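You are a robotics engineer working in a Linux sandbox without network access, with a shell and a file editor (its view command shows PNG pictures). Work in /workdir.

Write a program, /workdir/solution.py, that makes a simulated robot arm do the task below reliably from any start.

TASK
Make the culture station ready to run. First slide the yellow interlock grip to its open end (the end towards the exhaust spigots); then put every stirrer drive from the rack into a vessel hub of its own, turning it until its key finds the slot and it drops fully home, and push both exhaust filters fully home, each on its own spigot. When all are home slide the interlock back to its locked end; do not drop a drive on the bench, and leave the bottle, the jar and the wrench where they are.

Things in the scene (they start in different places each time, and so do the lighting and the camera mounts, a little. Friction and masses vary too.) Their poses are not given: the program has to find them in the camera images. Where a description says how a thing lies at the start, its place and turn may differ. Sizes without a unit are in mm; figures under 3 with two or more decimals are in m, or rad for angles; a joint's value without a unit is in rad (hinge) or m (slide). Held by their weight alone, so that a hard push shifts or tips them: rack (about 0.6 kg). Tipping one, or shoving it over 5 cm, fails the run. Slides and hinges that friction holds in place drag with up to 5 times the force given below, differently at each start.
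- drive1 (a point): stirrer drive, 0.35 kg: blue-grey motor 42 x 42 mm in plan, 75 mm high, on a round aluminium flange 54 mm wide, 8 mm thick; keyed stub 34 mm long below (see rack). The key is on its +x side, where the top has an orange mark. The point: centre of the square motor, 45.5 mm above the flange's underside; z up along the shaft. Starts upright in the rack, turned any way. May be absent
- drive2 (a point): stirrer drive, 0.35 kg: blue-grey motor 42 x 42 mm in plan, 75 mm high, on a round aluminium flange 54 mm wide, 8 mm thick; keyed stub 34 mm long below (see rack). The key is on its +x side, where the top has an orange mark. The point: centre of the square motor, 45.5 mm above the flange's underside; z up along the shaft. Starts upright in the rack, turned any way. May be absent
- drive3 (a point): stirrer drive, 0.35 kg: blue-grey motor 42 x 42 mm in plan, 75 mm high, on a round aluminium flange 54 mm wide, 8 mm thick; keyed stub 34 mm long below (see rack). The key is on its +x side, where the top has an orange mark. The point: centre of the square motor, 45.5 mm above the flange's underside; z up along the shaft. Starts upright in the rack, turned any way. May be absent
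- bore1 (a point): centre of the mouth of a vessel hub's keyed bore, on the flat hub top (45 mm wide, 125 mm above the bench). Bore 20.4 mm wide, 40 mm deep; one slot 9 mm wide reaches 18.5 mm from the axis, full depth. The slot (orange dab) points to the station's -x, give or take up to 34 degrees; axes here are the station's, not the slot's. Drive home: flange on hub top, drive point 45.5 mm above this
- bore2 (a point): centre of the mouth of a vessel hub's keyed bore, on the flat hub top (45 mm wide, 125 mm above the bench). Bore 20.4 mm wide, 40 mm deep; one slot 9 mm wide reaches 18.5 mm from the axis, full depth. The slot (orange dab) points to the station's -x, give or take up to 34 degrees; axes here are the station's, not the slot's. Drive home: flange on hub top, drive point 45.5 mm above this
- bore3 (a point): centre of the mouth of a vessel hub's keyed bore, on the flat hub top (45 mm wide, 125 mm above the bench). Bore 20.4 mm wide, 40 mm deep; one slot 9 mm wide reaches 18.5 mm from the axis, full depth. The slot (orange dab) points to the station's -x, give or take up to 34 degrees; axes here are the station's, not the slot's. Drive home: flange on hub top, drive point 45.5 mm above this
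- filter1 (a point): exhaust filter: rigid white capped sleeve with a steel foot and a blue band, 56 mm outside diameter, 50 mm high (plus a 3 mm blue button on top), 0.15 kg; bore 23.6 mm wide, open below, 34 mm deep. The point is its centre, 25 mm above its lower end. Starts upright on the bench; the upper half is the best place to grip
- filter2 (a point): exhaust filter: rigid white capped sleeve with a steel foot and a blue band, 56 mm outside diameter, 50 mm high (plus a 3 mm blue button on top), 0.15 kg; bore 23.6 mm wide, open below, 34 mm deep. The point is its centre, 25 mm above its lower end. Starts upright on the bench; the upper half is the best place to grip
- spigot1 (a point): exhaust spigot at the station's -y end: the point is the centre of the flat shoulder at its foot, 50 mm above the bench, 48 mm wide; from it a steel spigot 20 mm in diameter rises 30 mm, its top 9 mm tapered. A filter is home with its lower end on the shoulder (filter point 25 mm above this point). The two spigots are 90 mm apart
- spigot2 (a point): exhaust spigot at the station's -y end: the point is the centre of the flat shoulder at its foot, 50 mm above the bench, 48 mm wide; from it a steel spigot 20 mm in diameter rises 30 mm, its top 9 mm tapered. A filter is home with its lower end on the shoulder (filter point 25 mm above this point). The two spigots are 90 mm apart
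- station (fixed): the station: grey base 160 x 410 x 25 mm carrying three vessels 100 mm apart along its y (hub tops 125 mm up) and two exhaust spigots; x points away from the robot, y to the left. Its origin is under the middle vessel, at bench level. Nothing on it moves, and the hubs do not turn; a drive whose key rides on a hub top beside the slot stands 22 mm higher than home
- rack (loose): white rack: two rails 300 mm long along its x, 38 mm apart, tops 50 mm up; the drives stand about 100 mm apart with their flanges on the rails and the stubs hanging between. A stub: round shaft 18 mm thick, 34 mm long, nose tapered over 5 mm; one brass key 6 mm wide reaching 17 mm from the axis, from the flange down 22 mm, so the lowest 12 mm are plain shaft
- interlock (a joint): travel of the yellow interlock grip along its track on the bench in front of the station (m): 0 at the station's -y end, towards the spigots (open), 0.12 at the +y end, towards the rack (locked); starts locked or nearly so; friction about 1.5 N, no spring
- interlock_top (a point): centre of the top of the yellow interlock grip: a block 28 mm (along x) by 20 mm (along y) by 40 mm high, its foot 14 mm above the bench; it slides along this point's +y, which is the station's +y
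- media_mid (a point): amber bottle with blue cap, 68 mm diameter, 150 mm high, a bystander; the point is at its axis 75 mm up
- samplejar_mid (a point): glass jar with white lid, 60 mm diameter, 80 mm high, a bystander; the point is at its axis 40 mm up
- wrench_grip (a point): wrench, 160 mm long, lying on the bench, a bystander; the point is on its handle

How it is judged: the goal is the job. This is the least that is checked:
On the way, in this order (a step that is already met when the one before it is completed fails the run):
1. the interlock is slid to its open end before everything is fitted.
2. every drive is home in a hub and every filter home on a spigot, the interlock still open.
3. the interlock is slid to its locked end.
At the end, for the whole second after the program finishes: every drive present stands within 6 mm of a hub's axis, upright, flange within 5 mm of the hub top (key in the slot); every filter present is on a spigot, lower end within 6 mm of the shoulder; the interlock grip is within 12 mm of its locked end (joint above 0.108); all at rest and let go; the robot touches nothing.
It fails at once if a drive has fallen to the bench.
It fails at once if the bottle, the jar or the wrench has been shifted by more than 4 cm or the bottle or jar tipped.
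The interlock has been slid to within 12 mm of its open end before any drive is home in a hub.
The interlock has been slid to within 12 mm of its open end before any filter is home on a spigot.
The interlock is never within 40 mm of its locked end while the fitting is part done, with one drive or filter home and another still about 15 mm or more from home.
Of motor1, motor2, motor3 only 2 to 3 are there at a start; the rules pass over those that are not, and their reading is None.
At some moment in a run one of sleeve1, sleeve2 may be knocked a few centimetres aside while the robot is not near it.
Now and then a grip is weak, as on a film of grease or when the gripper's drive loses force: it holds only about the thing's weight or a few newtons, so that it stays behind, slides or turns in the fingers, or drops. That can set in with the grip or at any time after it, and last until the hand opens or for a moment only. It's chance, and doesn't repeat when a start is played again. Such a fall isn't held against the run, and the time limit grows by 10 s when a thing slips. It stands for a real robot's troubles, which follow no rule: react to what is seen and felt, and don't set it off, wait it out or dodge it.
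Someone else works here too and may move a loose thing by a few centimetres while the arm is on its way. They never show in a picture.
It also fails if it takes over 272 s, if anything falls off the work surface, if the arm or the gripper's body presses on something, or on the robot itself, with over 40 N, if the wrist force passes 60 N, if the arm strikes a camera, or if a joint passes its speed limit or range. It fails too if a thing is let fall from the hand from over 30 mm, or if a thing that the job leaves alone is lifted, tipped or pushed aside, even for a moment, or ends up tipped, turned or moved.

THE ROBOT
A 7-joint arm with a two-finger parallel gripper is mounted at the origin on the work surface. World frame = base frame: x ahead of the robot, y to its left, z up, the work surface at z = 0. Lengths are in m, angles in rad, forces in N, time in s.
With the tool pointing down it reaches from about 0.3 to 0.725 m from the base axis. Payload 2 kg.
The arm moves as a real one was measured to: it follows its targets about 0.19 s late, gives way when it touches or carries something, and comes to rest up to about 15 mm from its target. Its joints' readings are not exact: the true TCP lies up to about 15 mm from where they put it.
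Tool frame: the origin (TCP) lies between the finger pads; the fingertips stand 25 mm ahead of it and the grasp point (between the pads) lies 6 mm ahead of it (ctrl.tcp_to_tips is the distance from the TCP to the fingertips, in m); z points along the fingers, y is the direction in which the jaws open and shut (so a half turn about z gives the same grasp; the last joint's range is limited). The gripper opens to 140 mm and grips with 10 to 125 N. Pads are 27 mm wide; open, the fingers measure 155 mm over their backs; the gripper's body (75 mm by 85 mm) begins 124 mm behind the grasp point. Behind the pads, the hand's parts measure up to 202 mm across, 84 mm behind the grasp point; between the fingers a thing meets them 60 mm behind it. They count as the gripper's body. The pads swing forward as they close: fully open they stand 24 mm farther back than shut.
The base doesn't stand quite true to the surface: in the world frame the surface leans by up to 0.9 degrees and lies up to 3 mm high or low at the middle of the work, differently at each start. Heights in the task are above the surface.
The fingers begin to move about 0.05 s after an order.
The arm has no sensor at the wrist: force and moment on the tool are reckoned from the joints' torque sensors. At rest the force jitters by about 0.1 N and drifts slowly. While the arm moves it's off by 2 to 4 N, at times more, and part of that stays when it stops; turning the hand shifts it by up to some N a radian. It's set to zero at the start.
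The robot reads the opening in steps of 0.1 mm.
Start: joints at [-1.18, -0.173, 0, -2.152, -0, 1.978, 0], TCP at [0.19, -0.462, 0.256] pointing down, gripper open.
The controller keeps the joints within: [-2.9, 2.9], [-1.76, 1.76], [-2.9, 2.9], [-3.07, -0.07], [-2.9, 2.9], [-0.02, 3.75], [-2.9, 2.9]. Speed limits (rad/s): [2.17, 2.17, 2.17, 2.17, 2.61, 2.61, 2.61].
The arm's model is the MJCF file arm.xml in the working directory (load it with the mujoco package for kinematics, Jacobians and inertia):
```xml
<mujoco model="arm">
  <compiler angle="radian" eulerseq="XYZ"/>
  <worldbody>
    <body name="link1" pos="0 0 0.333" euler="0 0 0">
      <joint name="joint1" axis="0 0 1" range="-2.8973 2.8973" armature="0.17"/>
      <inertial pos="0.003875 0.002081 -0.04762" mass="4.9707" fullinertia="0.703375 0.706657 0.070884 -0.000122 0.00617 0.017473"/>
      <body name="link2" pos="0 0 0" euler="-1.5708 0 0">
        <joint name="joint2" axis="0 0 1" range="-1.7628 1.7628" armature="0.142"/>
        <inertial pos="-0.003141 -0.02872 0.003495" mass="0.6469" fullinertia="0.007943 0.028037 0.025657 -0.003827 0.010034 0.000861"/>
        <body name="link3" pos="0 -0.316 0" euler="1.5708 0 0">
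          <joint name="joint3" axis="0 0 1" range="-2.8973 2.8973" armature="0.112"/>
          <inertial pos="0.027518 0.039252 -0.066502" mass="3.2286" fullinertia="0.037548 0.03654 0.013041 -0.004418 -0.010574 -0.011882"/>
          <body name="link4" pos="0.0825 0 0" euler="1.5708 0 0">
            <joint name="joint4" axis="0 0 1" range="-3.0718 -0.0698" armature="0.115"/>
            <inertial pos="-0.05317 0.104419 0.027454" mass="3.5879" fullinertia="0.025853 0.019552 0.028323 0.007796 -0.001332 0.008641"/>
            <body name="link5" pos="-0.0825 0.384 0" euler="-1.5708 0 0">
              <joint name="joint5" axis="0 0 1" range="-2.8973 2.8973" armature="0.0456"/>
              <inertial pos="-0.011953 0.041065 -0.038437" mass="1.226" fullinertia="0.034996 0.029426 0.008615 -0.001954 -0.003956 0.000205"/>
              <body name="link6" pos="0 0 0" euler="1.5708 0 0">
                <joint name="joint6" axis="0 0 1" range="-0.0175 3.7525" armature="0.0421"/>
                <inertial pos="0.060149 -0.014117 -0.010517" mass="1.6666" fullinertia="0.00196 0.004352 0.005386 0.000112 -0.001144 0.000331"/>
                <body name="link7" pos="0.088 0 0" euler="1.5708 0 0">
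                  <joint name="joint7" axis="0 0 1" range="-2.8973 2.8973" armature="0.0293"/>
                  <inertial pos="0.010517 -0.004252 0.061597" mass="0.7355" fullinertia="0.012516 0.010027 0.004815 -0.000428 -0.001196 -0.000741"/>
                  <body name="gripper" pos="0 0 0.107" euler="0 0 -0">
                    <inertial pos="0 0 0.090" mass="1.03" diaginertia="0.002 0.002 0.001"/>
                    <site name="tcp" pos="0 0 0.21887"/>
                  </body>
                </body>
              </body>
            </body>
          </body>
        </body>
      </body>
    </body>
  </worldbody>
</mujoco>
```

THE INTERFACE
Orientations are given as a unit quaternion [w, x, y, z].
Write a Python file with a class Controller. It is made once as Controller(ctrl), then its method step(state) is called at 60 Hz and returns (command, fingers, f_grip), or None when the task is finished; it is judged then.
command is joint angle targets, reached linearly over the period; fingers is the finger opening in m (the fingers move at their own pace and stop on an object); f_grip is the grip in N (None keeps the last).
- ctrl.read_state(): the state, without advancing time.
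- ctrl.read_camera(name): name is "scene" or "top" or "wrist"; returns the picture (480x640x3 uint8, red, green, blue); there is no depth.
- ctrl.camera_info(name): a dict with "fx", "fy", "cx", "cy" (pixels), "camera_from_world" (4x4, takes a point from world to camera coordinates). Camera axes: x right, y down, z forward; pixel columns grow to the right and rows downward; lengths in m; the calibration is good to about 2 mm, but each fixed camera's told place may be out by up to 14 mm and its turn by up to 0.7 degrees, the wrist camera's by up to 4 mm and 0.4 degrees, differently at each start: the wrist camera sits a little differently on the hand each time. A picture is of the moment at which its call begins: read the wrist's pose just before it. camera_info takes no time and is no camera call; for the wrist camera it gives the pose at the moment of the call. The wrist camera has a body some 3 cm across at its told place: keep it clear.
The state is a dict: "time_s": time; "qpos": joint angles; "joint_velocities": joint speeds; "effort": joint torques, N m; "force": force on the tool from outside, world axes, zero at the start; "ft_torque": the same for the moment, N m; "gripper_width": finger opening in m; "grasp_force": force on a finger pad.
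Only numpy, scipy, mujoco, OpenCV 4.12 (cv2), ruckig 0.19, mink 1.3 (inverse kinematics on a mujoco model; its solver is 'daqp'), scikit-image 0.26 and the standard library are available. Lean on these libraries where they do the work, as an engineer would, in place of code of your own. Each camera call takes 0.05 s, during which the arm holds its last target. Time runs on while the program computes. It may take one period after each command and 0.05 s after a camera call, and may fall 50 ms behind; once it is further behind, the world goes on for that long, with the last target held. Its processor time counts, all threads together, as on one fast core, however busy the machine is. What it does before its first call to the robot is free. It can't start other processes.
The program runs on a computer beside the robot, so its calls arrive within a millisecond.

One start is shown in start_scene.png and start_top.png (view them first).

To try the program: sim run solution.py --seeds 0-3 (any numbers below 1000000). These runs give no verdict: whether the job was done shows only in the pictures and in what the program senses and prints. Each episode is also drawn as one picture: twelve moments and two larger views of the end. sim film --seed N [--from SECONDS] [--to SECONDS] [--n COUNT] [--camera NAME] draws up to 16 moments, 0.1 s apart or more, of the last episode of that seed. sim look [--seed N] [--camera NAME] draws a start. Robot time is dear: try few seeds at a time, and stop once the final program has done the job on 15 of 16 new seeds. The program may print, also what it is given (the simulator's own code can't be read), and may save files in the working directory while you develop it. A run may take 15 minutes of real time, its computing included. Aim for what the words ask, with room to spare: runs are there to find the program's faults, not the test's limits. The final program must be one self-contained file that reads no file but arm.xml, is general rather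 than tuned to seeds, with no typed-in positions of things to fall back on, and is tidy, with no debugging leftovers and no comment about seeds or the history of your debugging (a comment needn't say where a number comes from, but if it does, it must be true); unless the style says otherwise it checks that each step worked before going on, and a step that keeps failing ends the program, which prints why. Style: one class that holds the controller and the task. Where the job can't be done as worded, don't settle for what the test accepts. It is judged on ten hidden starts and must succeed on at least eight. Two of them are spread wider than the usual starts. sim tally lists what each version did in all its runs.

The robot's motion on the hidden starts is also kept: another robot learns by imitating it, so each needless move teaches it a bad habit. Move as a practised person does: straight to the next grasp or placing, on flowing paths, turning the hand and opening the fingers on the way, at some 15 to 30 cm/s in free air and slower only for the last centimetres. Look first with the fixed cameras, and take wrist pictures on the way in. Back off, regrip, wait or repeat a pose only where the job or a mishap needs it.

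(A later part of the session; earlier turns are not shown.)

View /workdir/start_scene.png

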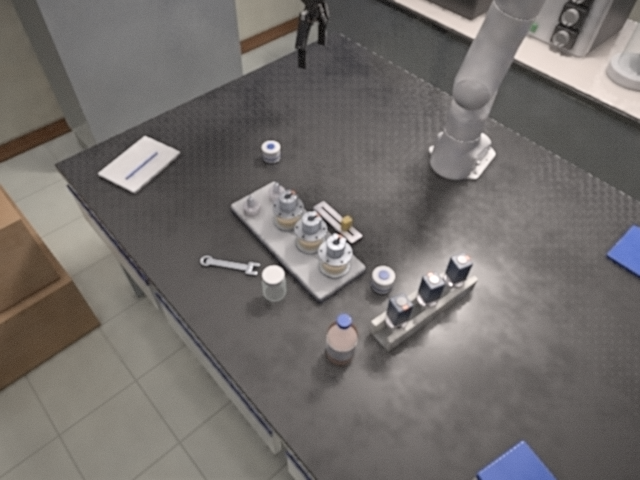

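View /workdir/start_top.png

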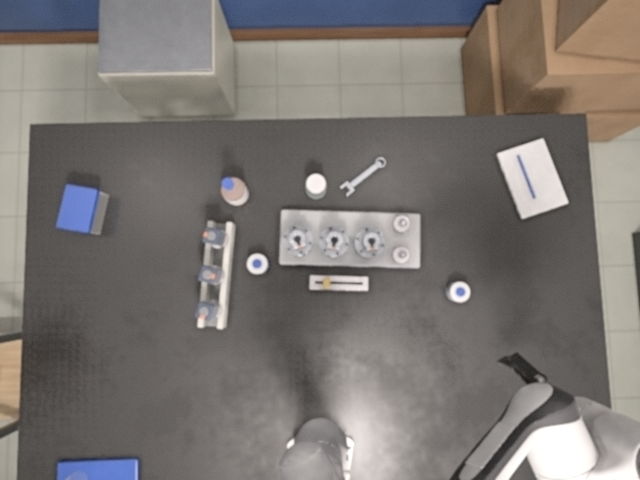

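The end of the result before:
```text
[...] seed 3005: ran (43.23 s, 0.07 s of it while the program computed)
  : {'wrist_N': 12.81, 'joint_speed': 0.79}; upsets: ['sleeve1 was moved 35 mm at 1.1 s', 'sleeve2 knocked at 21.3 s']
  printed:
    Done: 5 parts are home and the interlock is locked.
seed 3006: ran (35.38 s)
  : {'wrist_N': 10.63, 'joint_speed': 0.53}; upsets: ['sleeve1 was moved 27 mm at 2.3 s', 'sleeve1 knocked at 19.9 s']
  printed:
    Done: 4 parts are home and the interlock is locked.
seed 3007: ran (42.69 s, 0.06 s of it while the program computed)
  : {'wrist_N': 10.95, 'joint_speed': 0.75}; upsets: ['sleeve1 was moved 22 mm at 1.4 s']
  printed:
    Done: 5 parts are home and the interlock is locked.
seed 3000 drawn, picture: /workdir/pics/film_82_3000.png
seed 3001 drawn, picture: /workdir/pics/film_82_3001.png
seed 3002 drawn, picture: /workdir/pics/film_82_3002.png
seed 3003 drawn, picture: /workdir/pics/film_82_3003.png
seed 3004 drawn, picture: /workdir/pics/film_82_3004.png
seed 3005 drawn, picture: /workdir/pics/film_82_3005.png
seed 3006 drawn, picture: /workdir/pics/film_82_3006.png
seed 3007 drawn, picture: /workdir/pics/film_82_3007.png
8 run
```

```bash
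cd /workdir; cat ends.py; python ends.py pics/film_82_*.png
```

View /workdir/pics/a.png

```text
from u import *
import sys
o=[]
for f in sys.argv[1:]:
    im=cv2.imread(f)[...,::-1];a=np.hstack([cv2.resize(im[675:1125,0:600],(420,315)),cv2.resize(im[775:985,730:1080],None,fx=1.5,fy=1.5,interpolation=cv2.INTER_CUBIC)]).copy();cv2.putText(a,f[-8:-4],(5,35),0,.8,(255,255,0),2);o.append(a)
grid(o,2)
```

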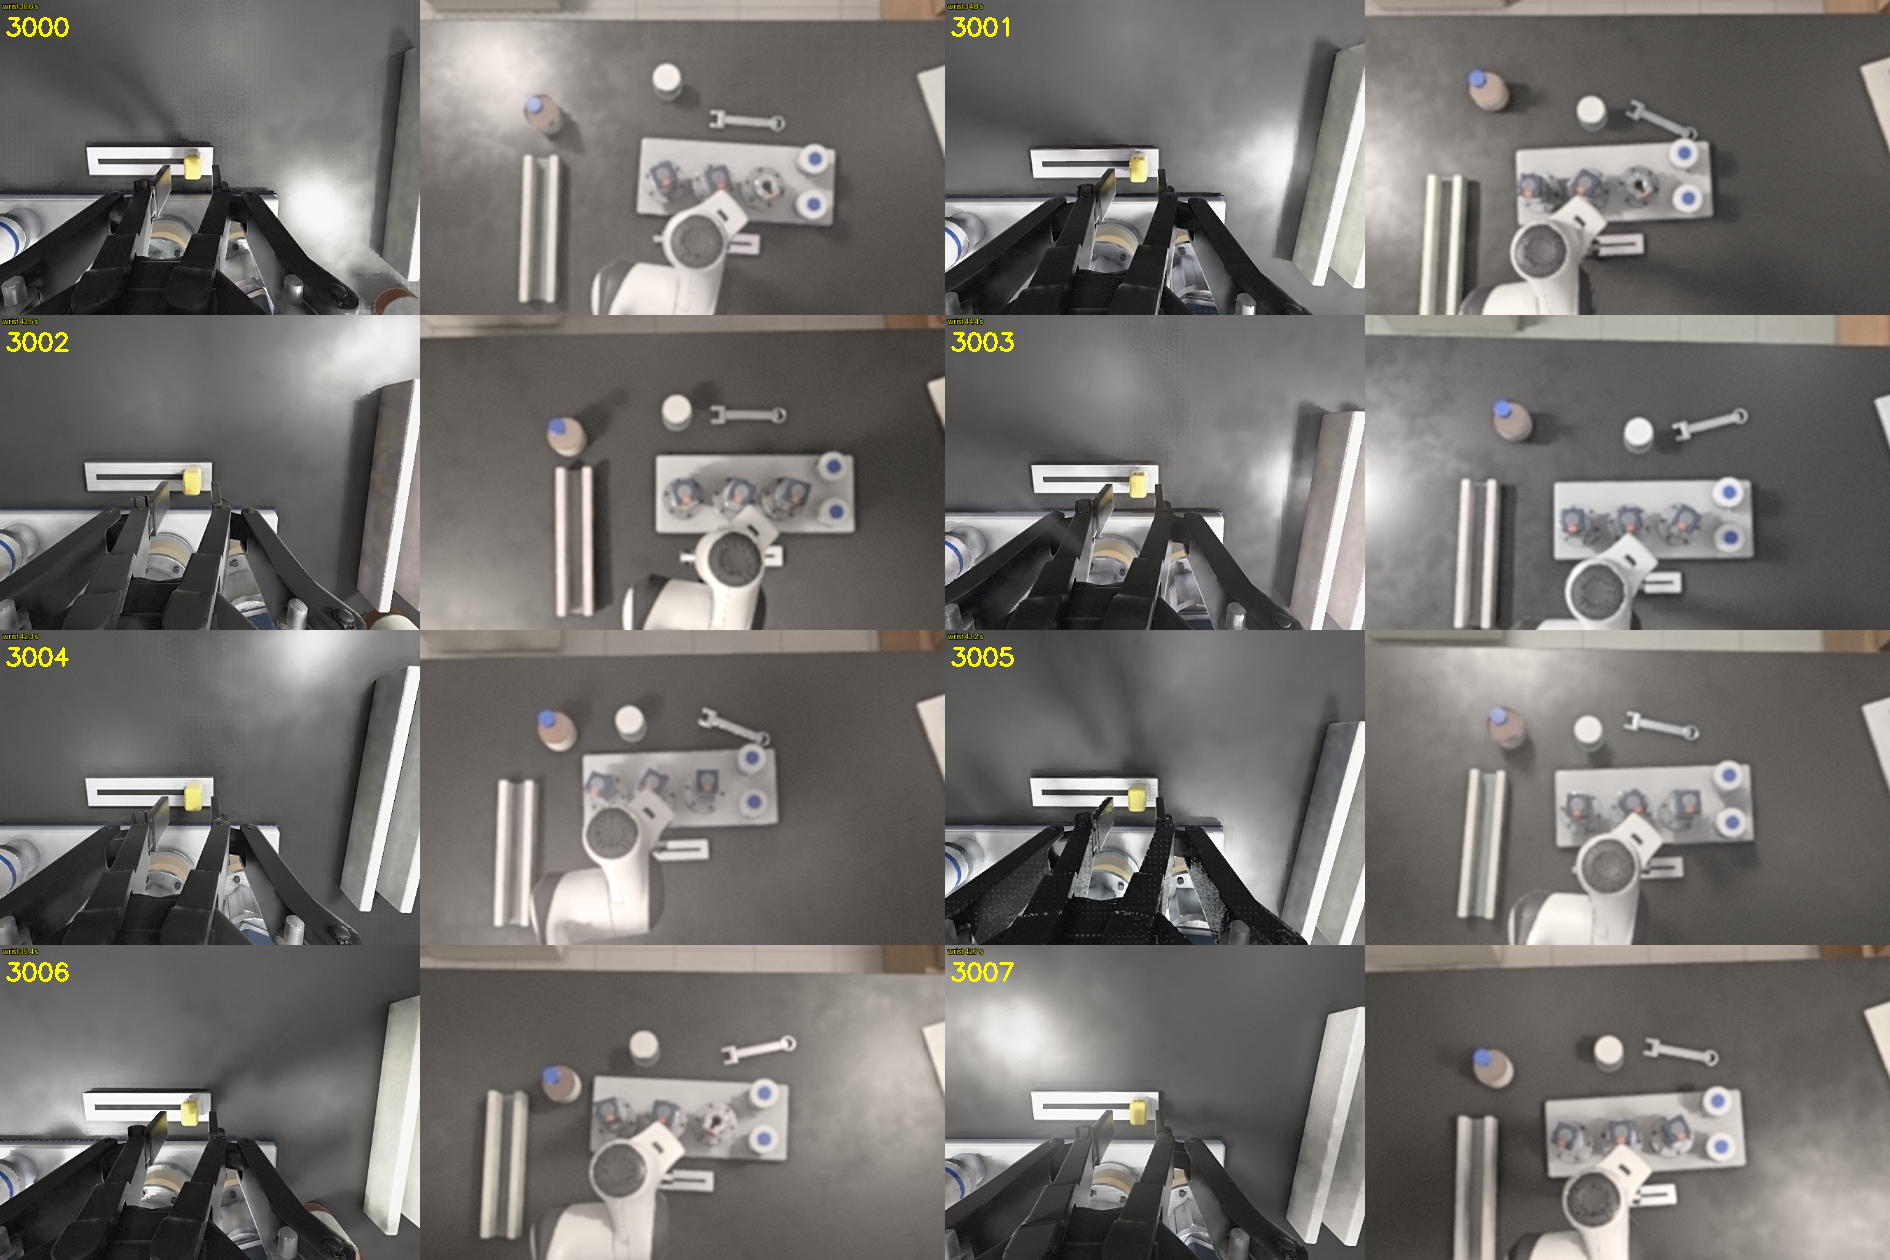

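```bash
cd /workdir; sim run solution.py --seeds 3008-3015 | sed 's/peaks (forces[^)]*)//'; python ends.py pics/film_*_300[89].png pics/film_*_301[0-5].png; sim tally | tail -3; awk 'length>100' solution.py; grep -n -i -E 'seed|debug|todo|pickle|open\(' solution.py
```

View /workdir/pics/a.png

```text
seed 3008: ran (35.85 s, 0.07 s of it while the program computed)
  : {'wrist_N': 12.62, 'joint_speed': 0.54}; upsets: ['sleeve1 was moved 26 mm at 1.0 s']
  printed:
    Done: 4 parts are home and the interlock is locked.
seed 3009: ran (44.06 s, 0.07 s of it while the program computed)
  : {'wrist_N': 12.43, 'joint_speed': 0.78}; upsets: ['sleeve1 was moved 21 mm at 0.6 s']
  printed:
    Done: 5 parts are home and the interlock is locked.
seed 3010: ran (38.93 s, 0.06 s of it while the program computed)
  : {'wrist_N': 32.37, 'joint_speed': 0.76}; upsets: ['sleeve1 was moved 18 mm at 0.7 s', 'sleeve2 knocked at 19.9 s']
  printed:
    Done: 4 parts are home and the interlock is locked.
seed 3011: ran (45.91 s, 0.06 s of it while the program computed)
  : {'wrist_N': 37.23, 'joint_speed': 0.68}; upsets: ['sleeve1 was moved 27 mm at 0.9 s']
  printed:
    The grasp of the filter missed.
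    The drive slips; gripping it again.
    Done: 5 parts are home and the interlock is locked.
seed 3012: ran (42.2 s, 0.05 s of it while the program computed)
  : {'wrist_N': 10.85, 'joint_speed': 0.76}; upsets: ['sleeve1 knocked at 23.7 s']
  printed:
    Done: 5 parts are home and the interlock is locked.
seed 3013: ran (16.95 s, 0.07 s of it while the program computed)
  : {'wrist_N': 17.43, 'joint_speed': 0.43}
  printed:
    The filter slips; gripping it again.
    The filter stopped 27 mm short of home.
    The filter stopped 27 mm short of home.
    The filter stopped 26 mm short of home.
    The filter stopped 27 mm short of home.
    The filter stopped 16 mm short of home.
    The filter stopped 27 mm short of home.
    Stopped: the filter does not go home.
seed 3014: ran (37.2 s, 0.05 s of it while the program computed)
  : {'wrist_N': 9.89, 'joint_speed': 0.78}; upsets: ['sleeve1 was moved 22 mm at 0.5 s']
  printed:
    Done: 4 parts are home and the interlock is locked.
seed 3015: ran (35.48 s, 0.07 s of it while the program computed)
  : {'wrist_N': 13.19, 'joint_speed': 0.72}; upsets: ['sleeve1 was moved 17 mm at 1.1 s']
  printed:
    Done: 4 parts are home and the interlock is locked.
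seed 3008 drawn, picture: /workdir/pics/film_90_3008.png
seed 3009 drawn, picture: /workdir/pics/film_90_3009.png
seed 3010 drawn, picture: /workdir/pics/film_90_3010.png
seed 3011 drawn, picture: /workdir/pics/film_90_3011.png
seed 3012 drawn, picture: /workdir/pics/film_90_3012.png
seed 3013 drawn, picture: /workdir/pics/film_90_3013.png
seed 3014 drawn, picture: /workdir/pics/film_90_3014.png
seed 3015 drawn, picture: /workdir/pics/film_90_3015.png
8 run
version 15, solution.py: 8 runs, on seeds 2000-2007; peak wrist force 46 N, highest fall 0 mm, largest shift of a thing to be left alone 0 mm
version 16, dev.py: 1 runs, on seeds 2003; peak wrist force 8 N, highest fall 0 mm, largest shift of a thing to be left alone 0 mm
version 17, solution.py as it stands: 17 runs, on seeds 2003,3000-3015; peak wrist force 37 N, highest fall 1 mm, largest shift of a thing to be left alone 0 mm
```

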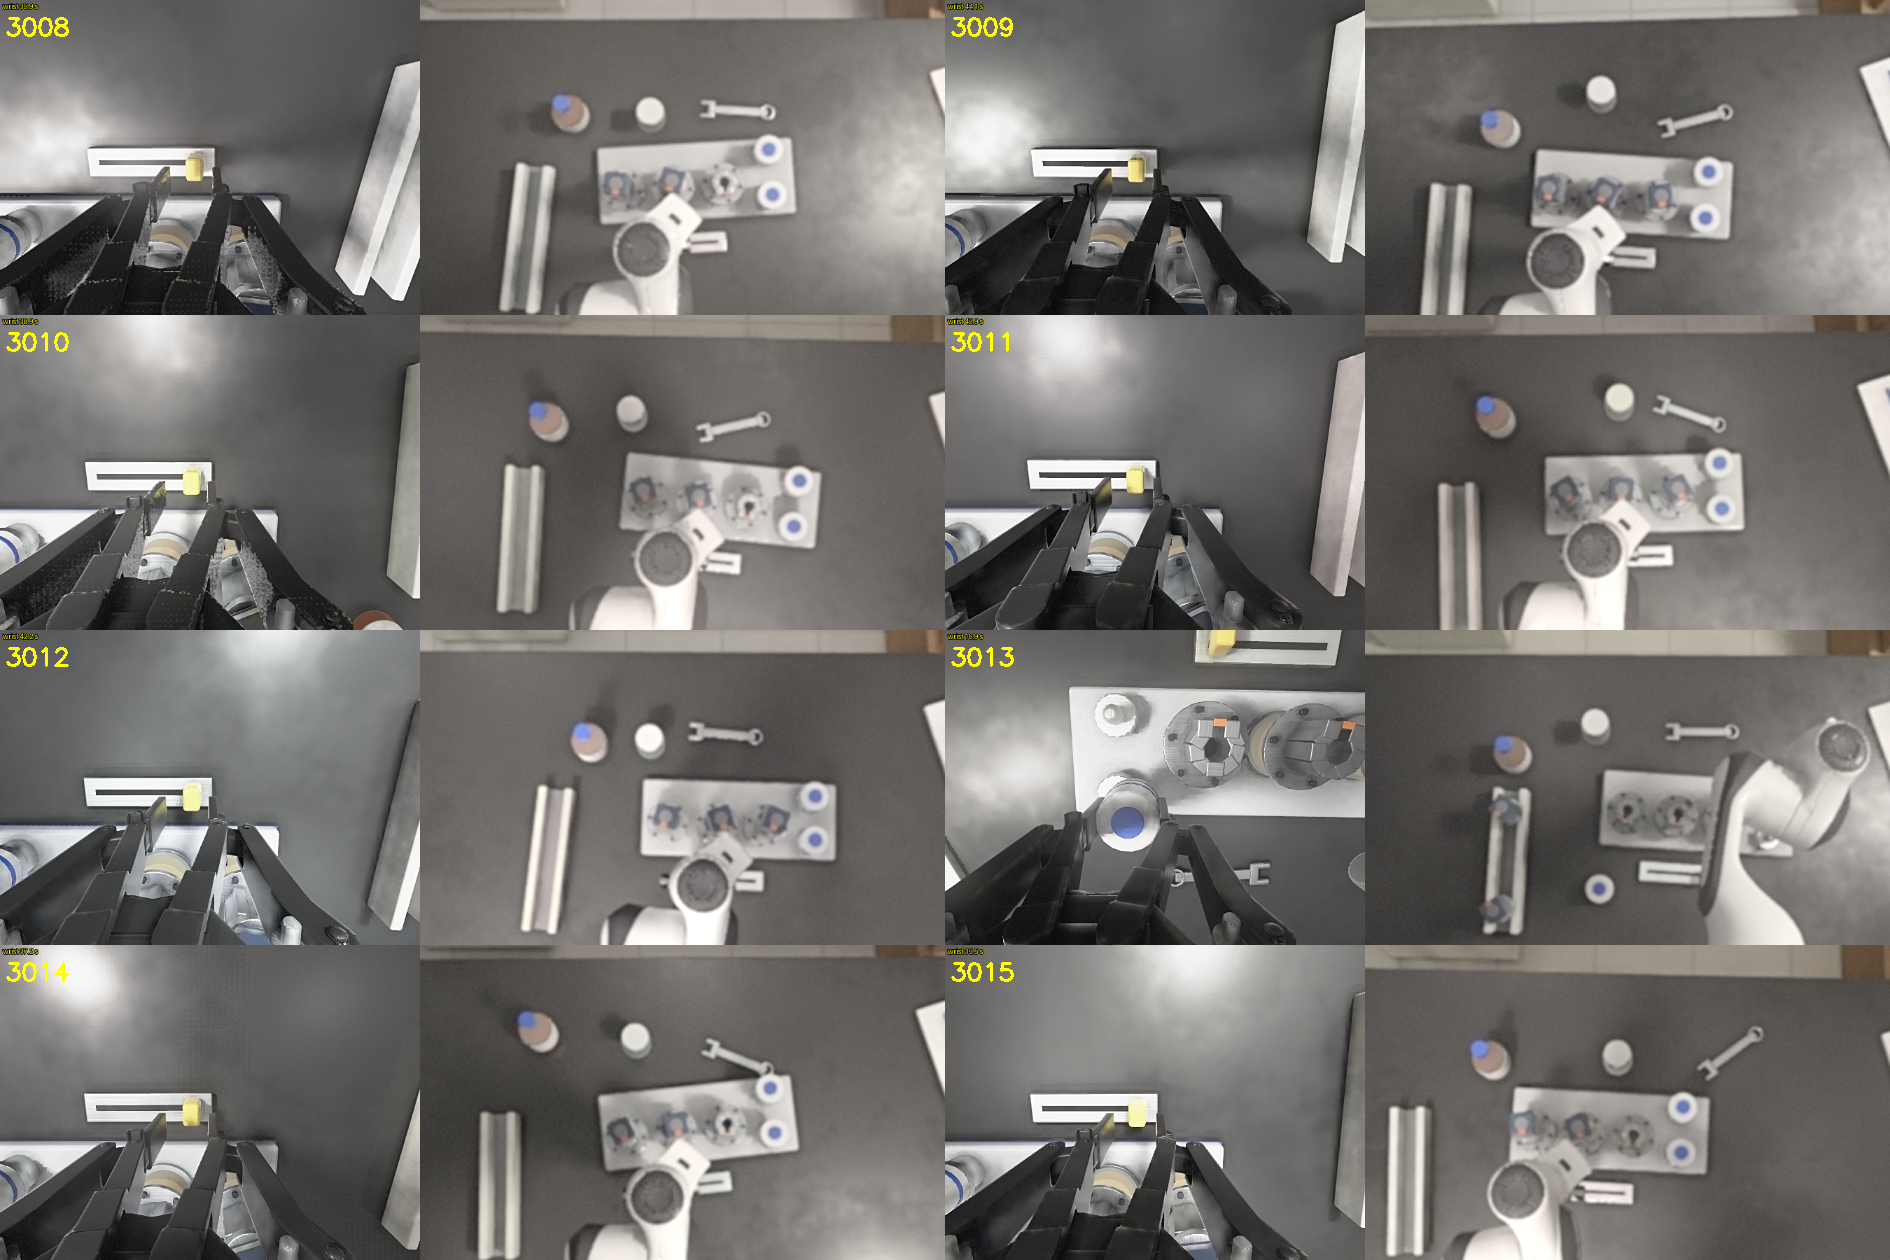

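```bash
cd /workdir; sim film --seed 3013 --from 5.5 --to 13 --n 16 --camera wrist; sim film --seed 3011 --from 5 --to 20 --n 16 --camera wrist; sim film --seed 3010 --from 2 --to 20 --n 16 --camera wrist
```

```text
picture: /workdir/pics/part_1_3013.png
picture: /workdir/pics/part_2_3011.png
picture: /workdir/pics/part_3_3010.png
```

View /workdir/pics/part_1_3013.png

View /workdir/pics/part_2_3011.png

View /workdir/pics/part_3_3010.png

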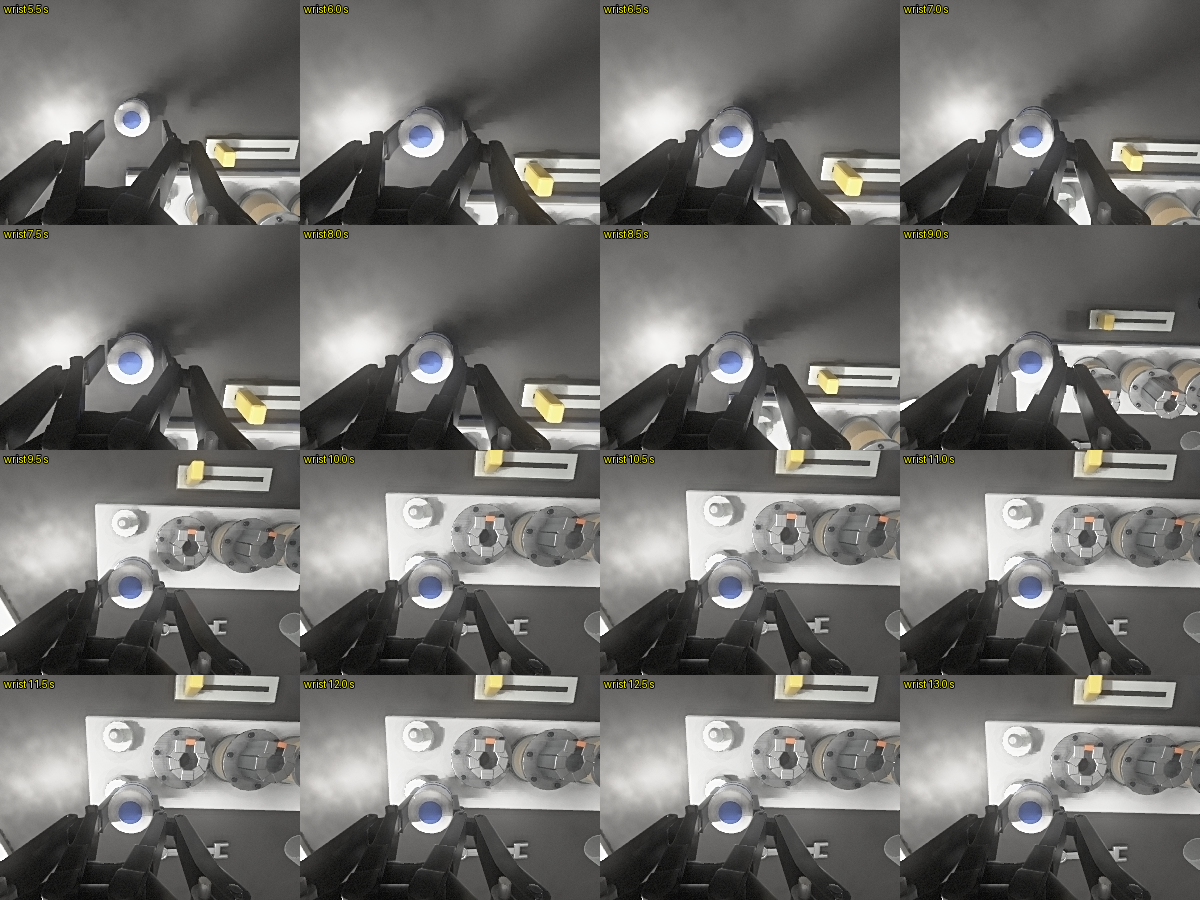

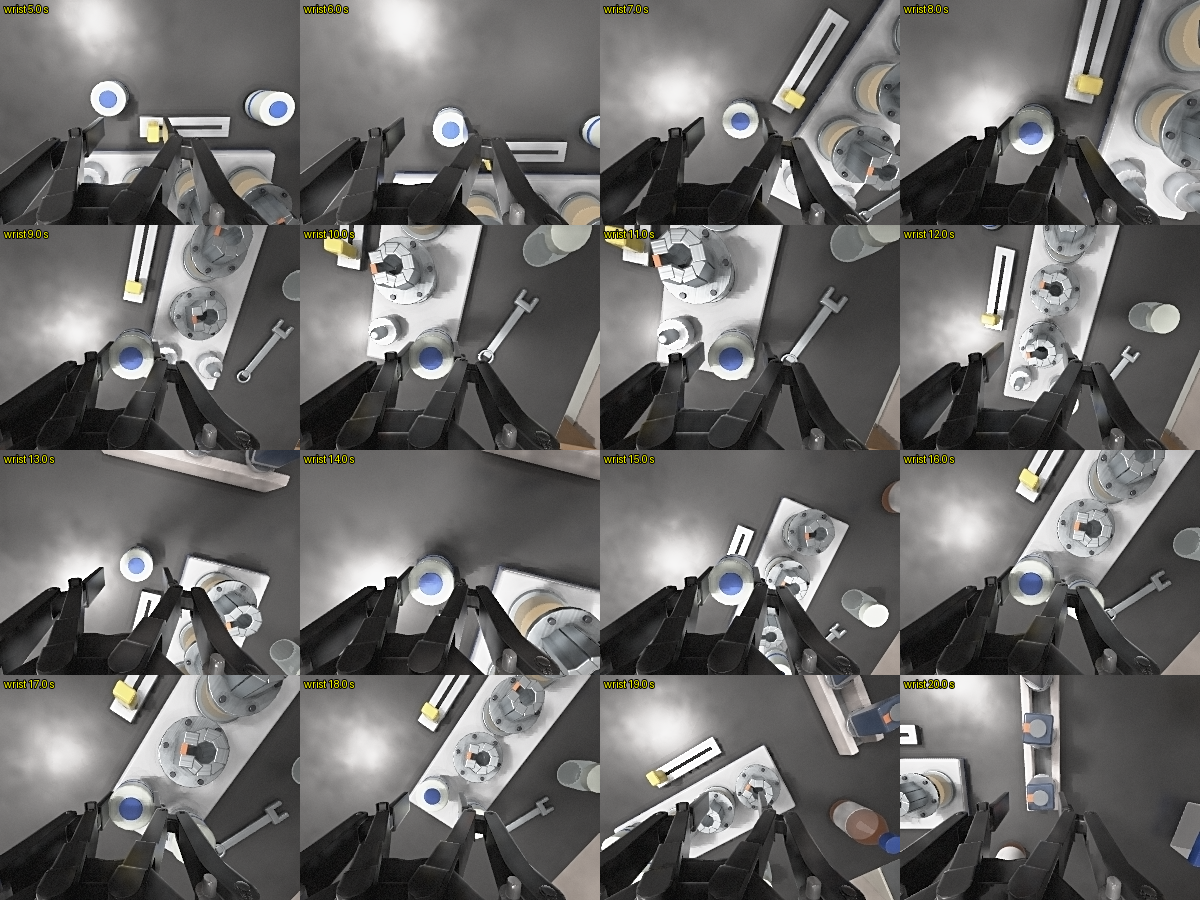

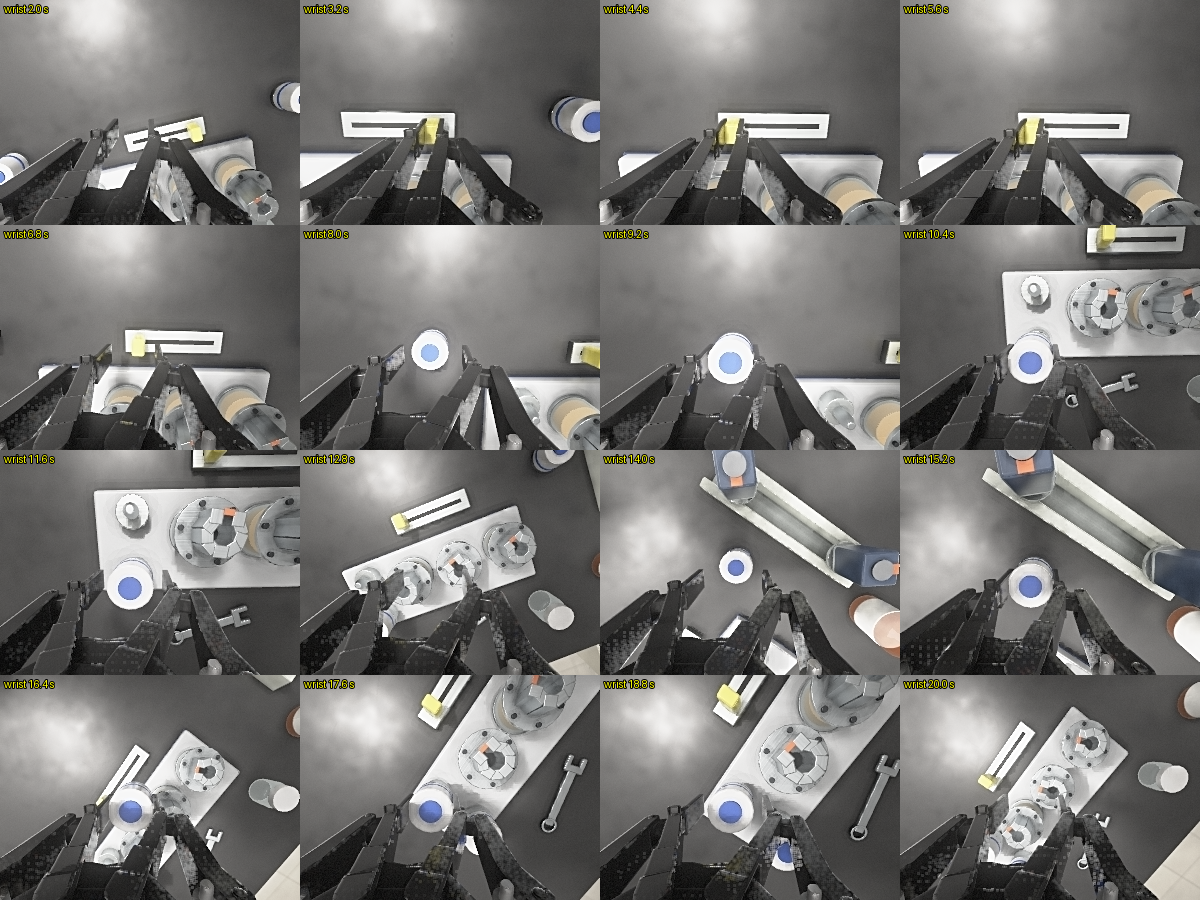

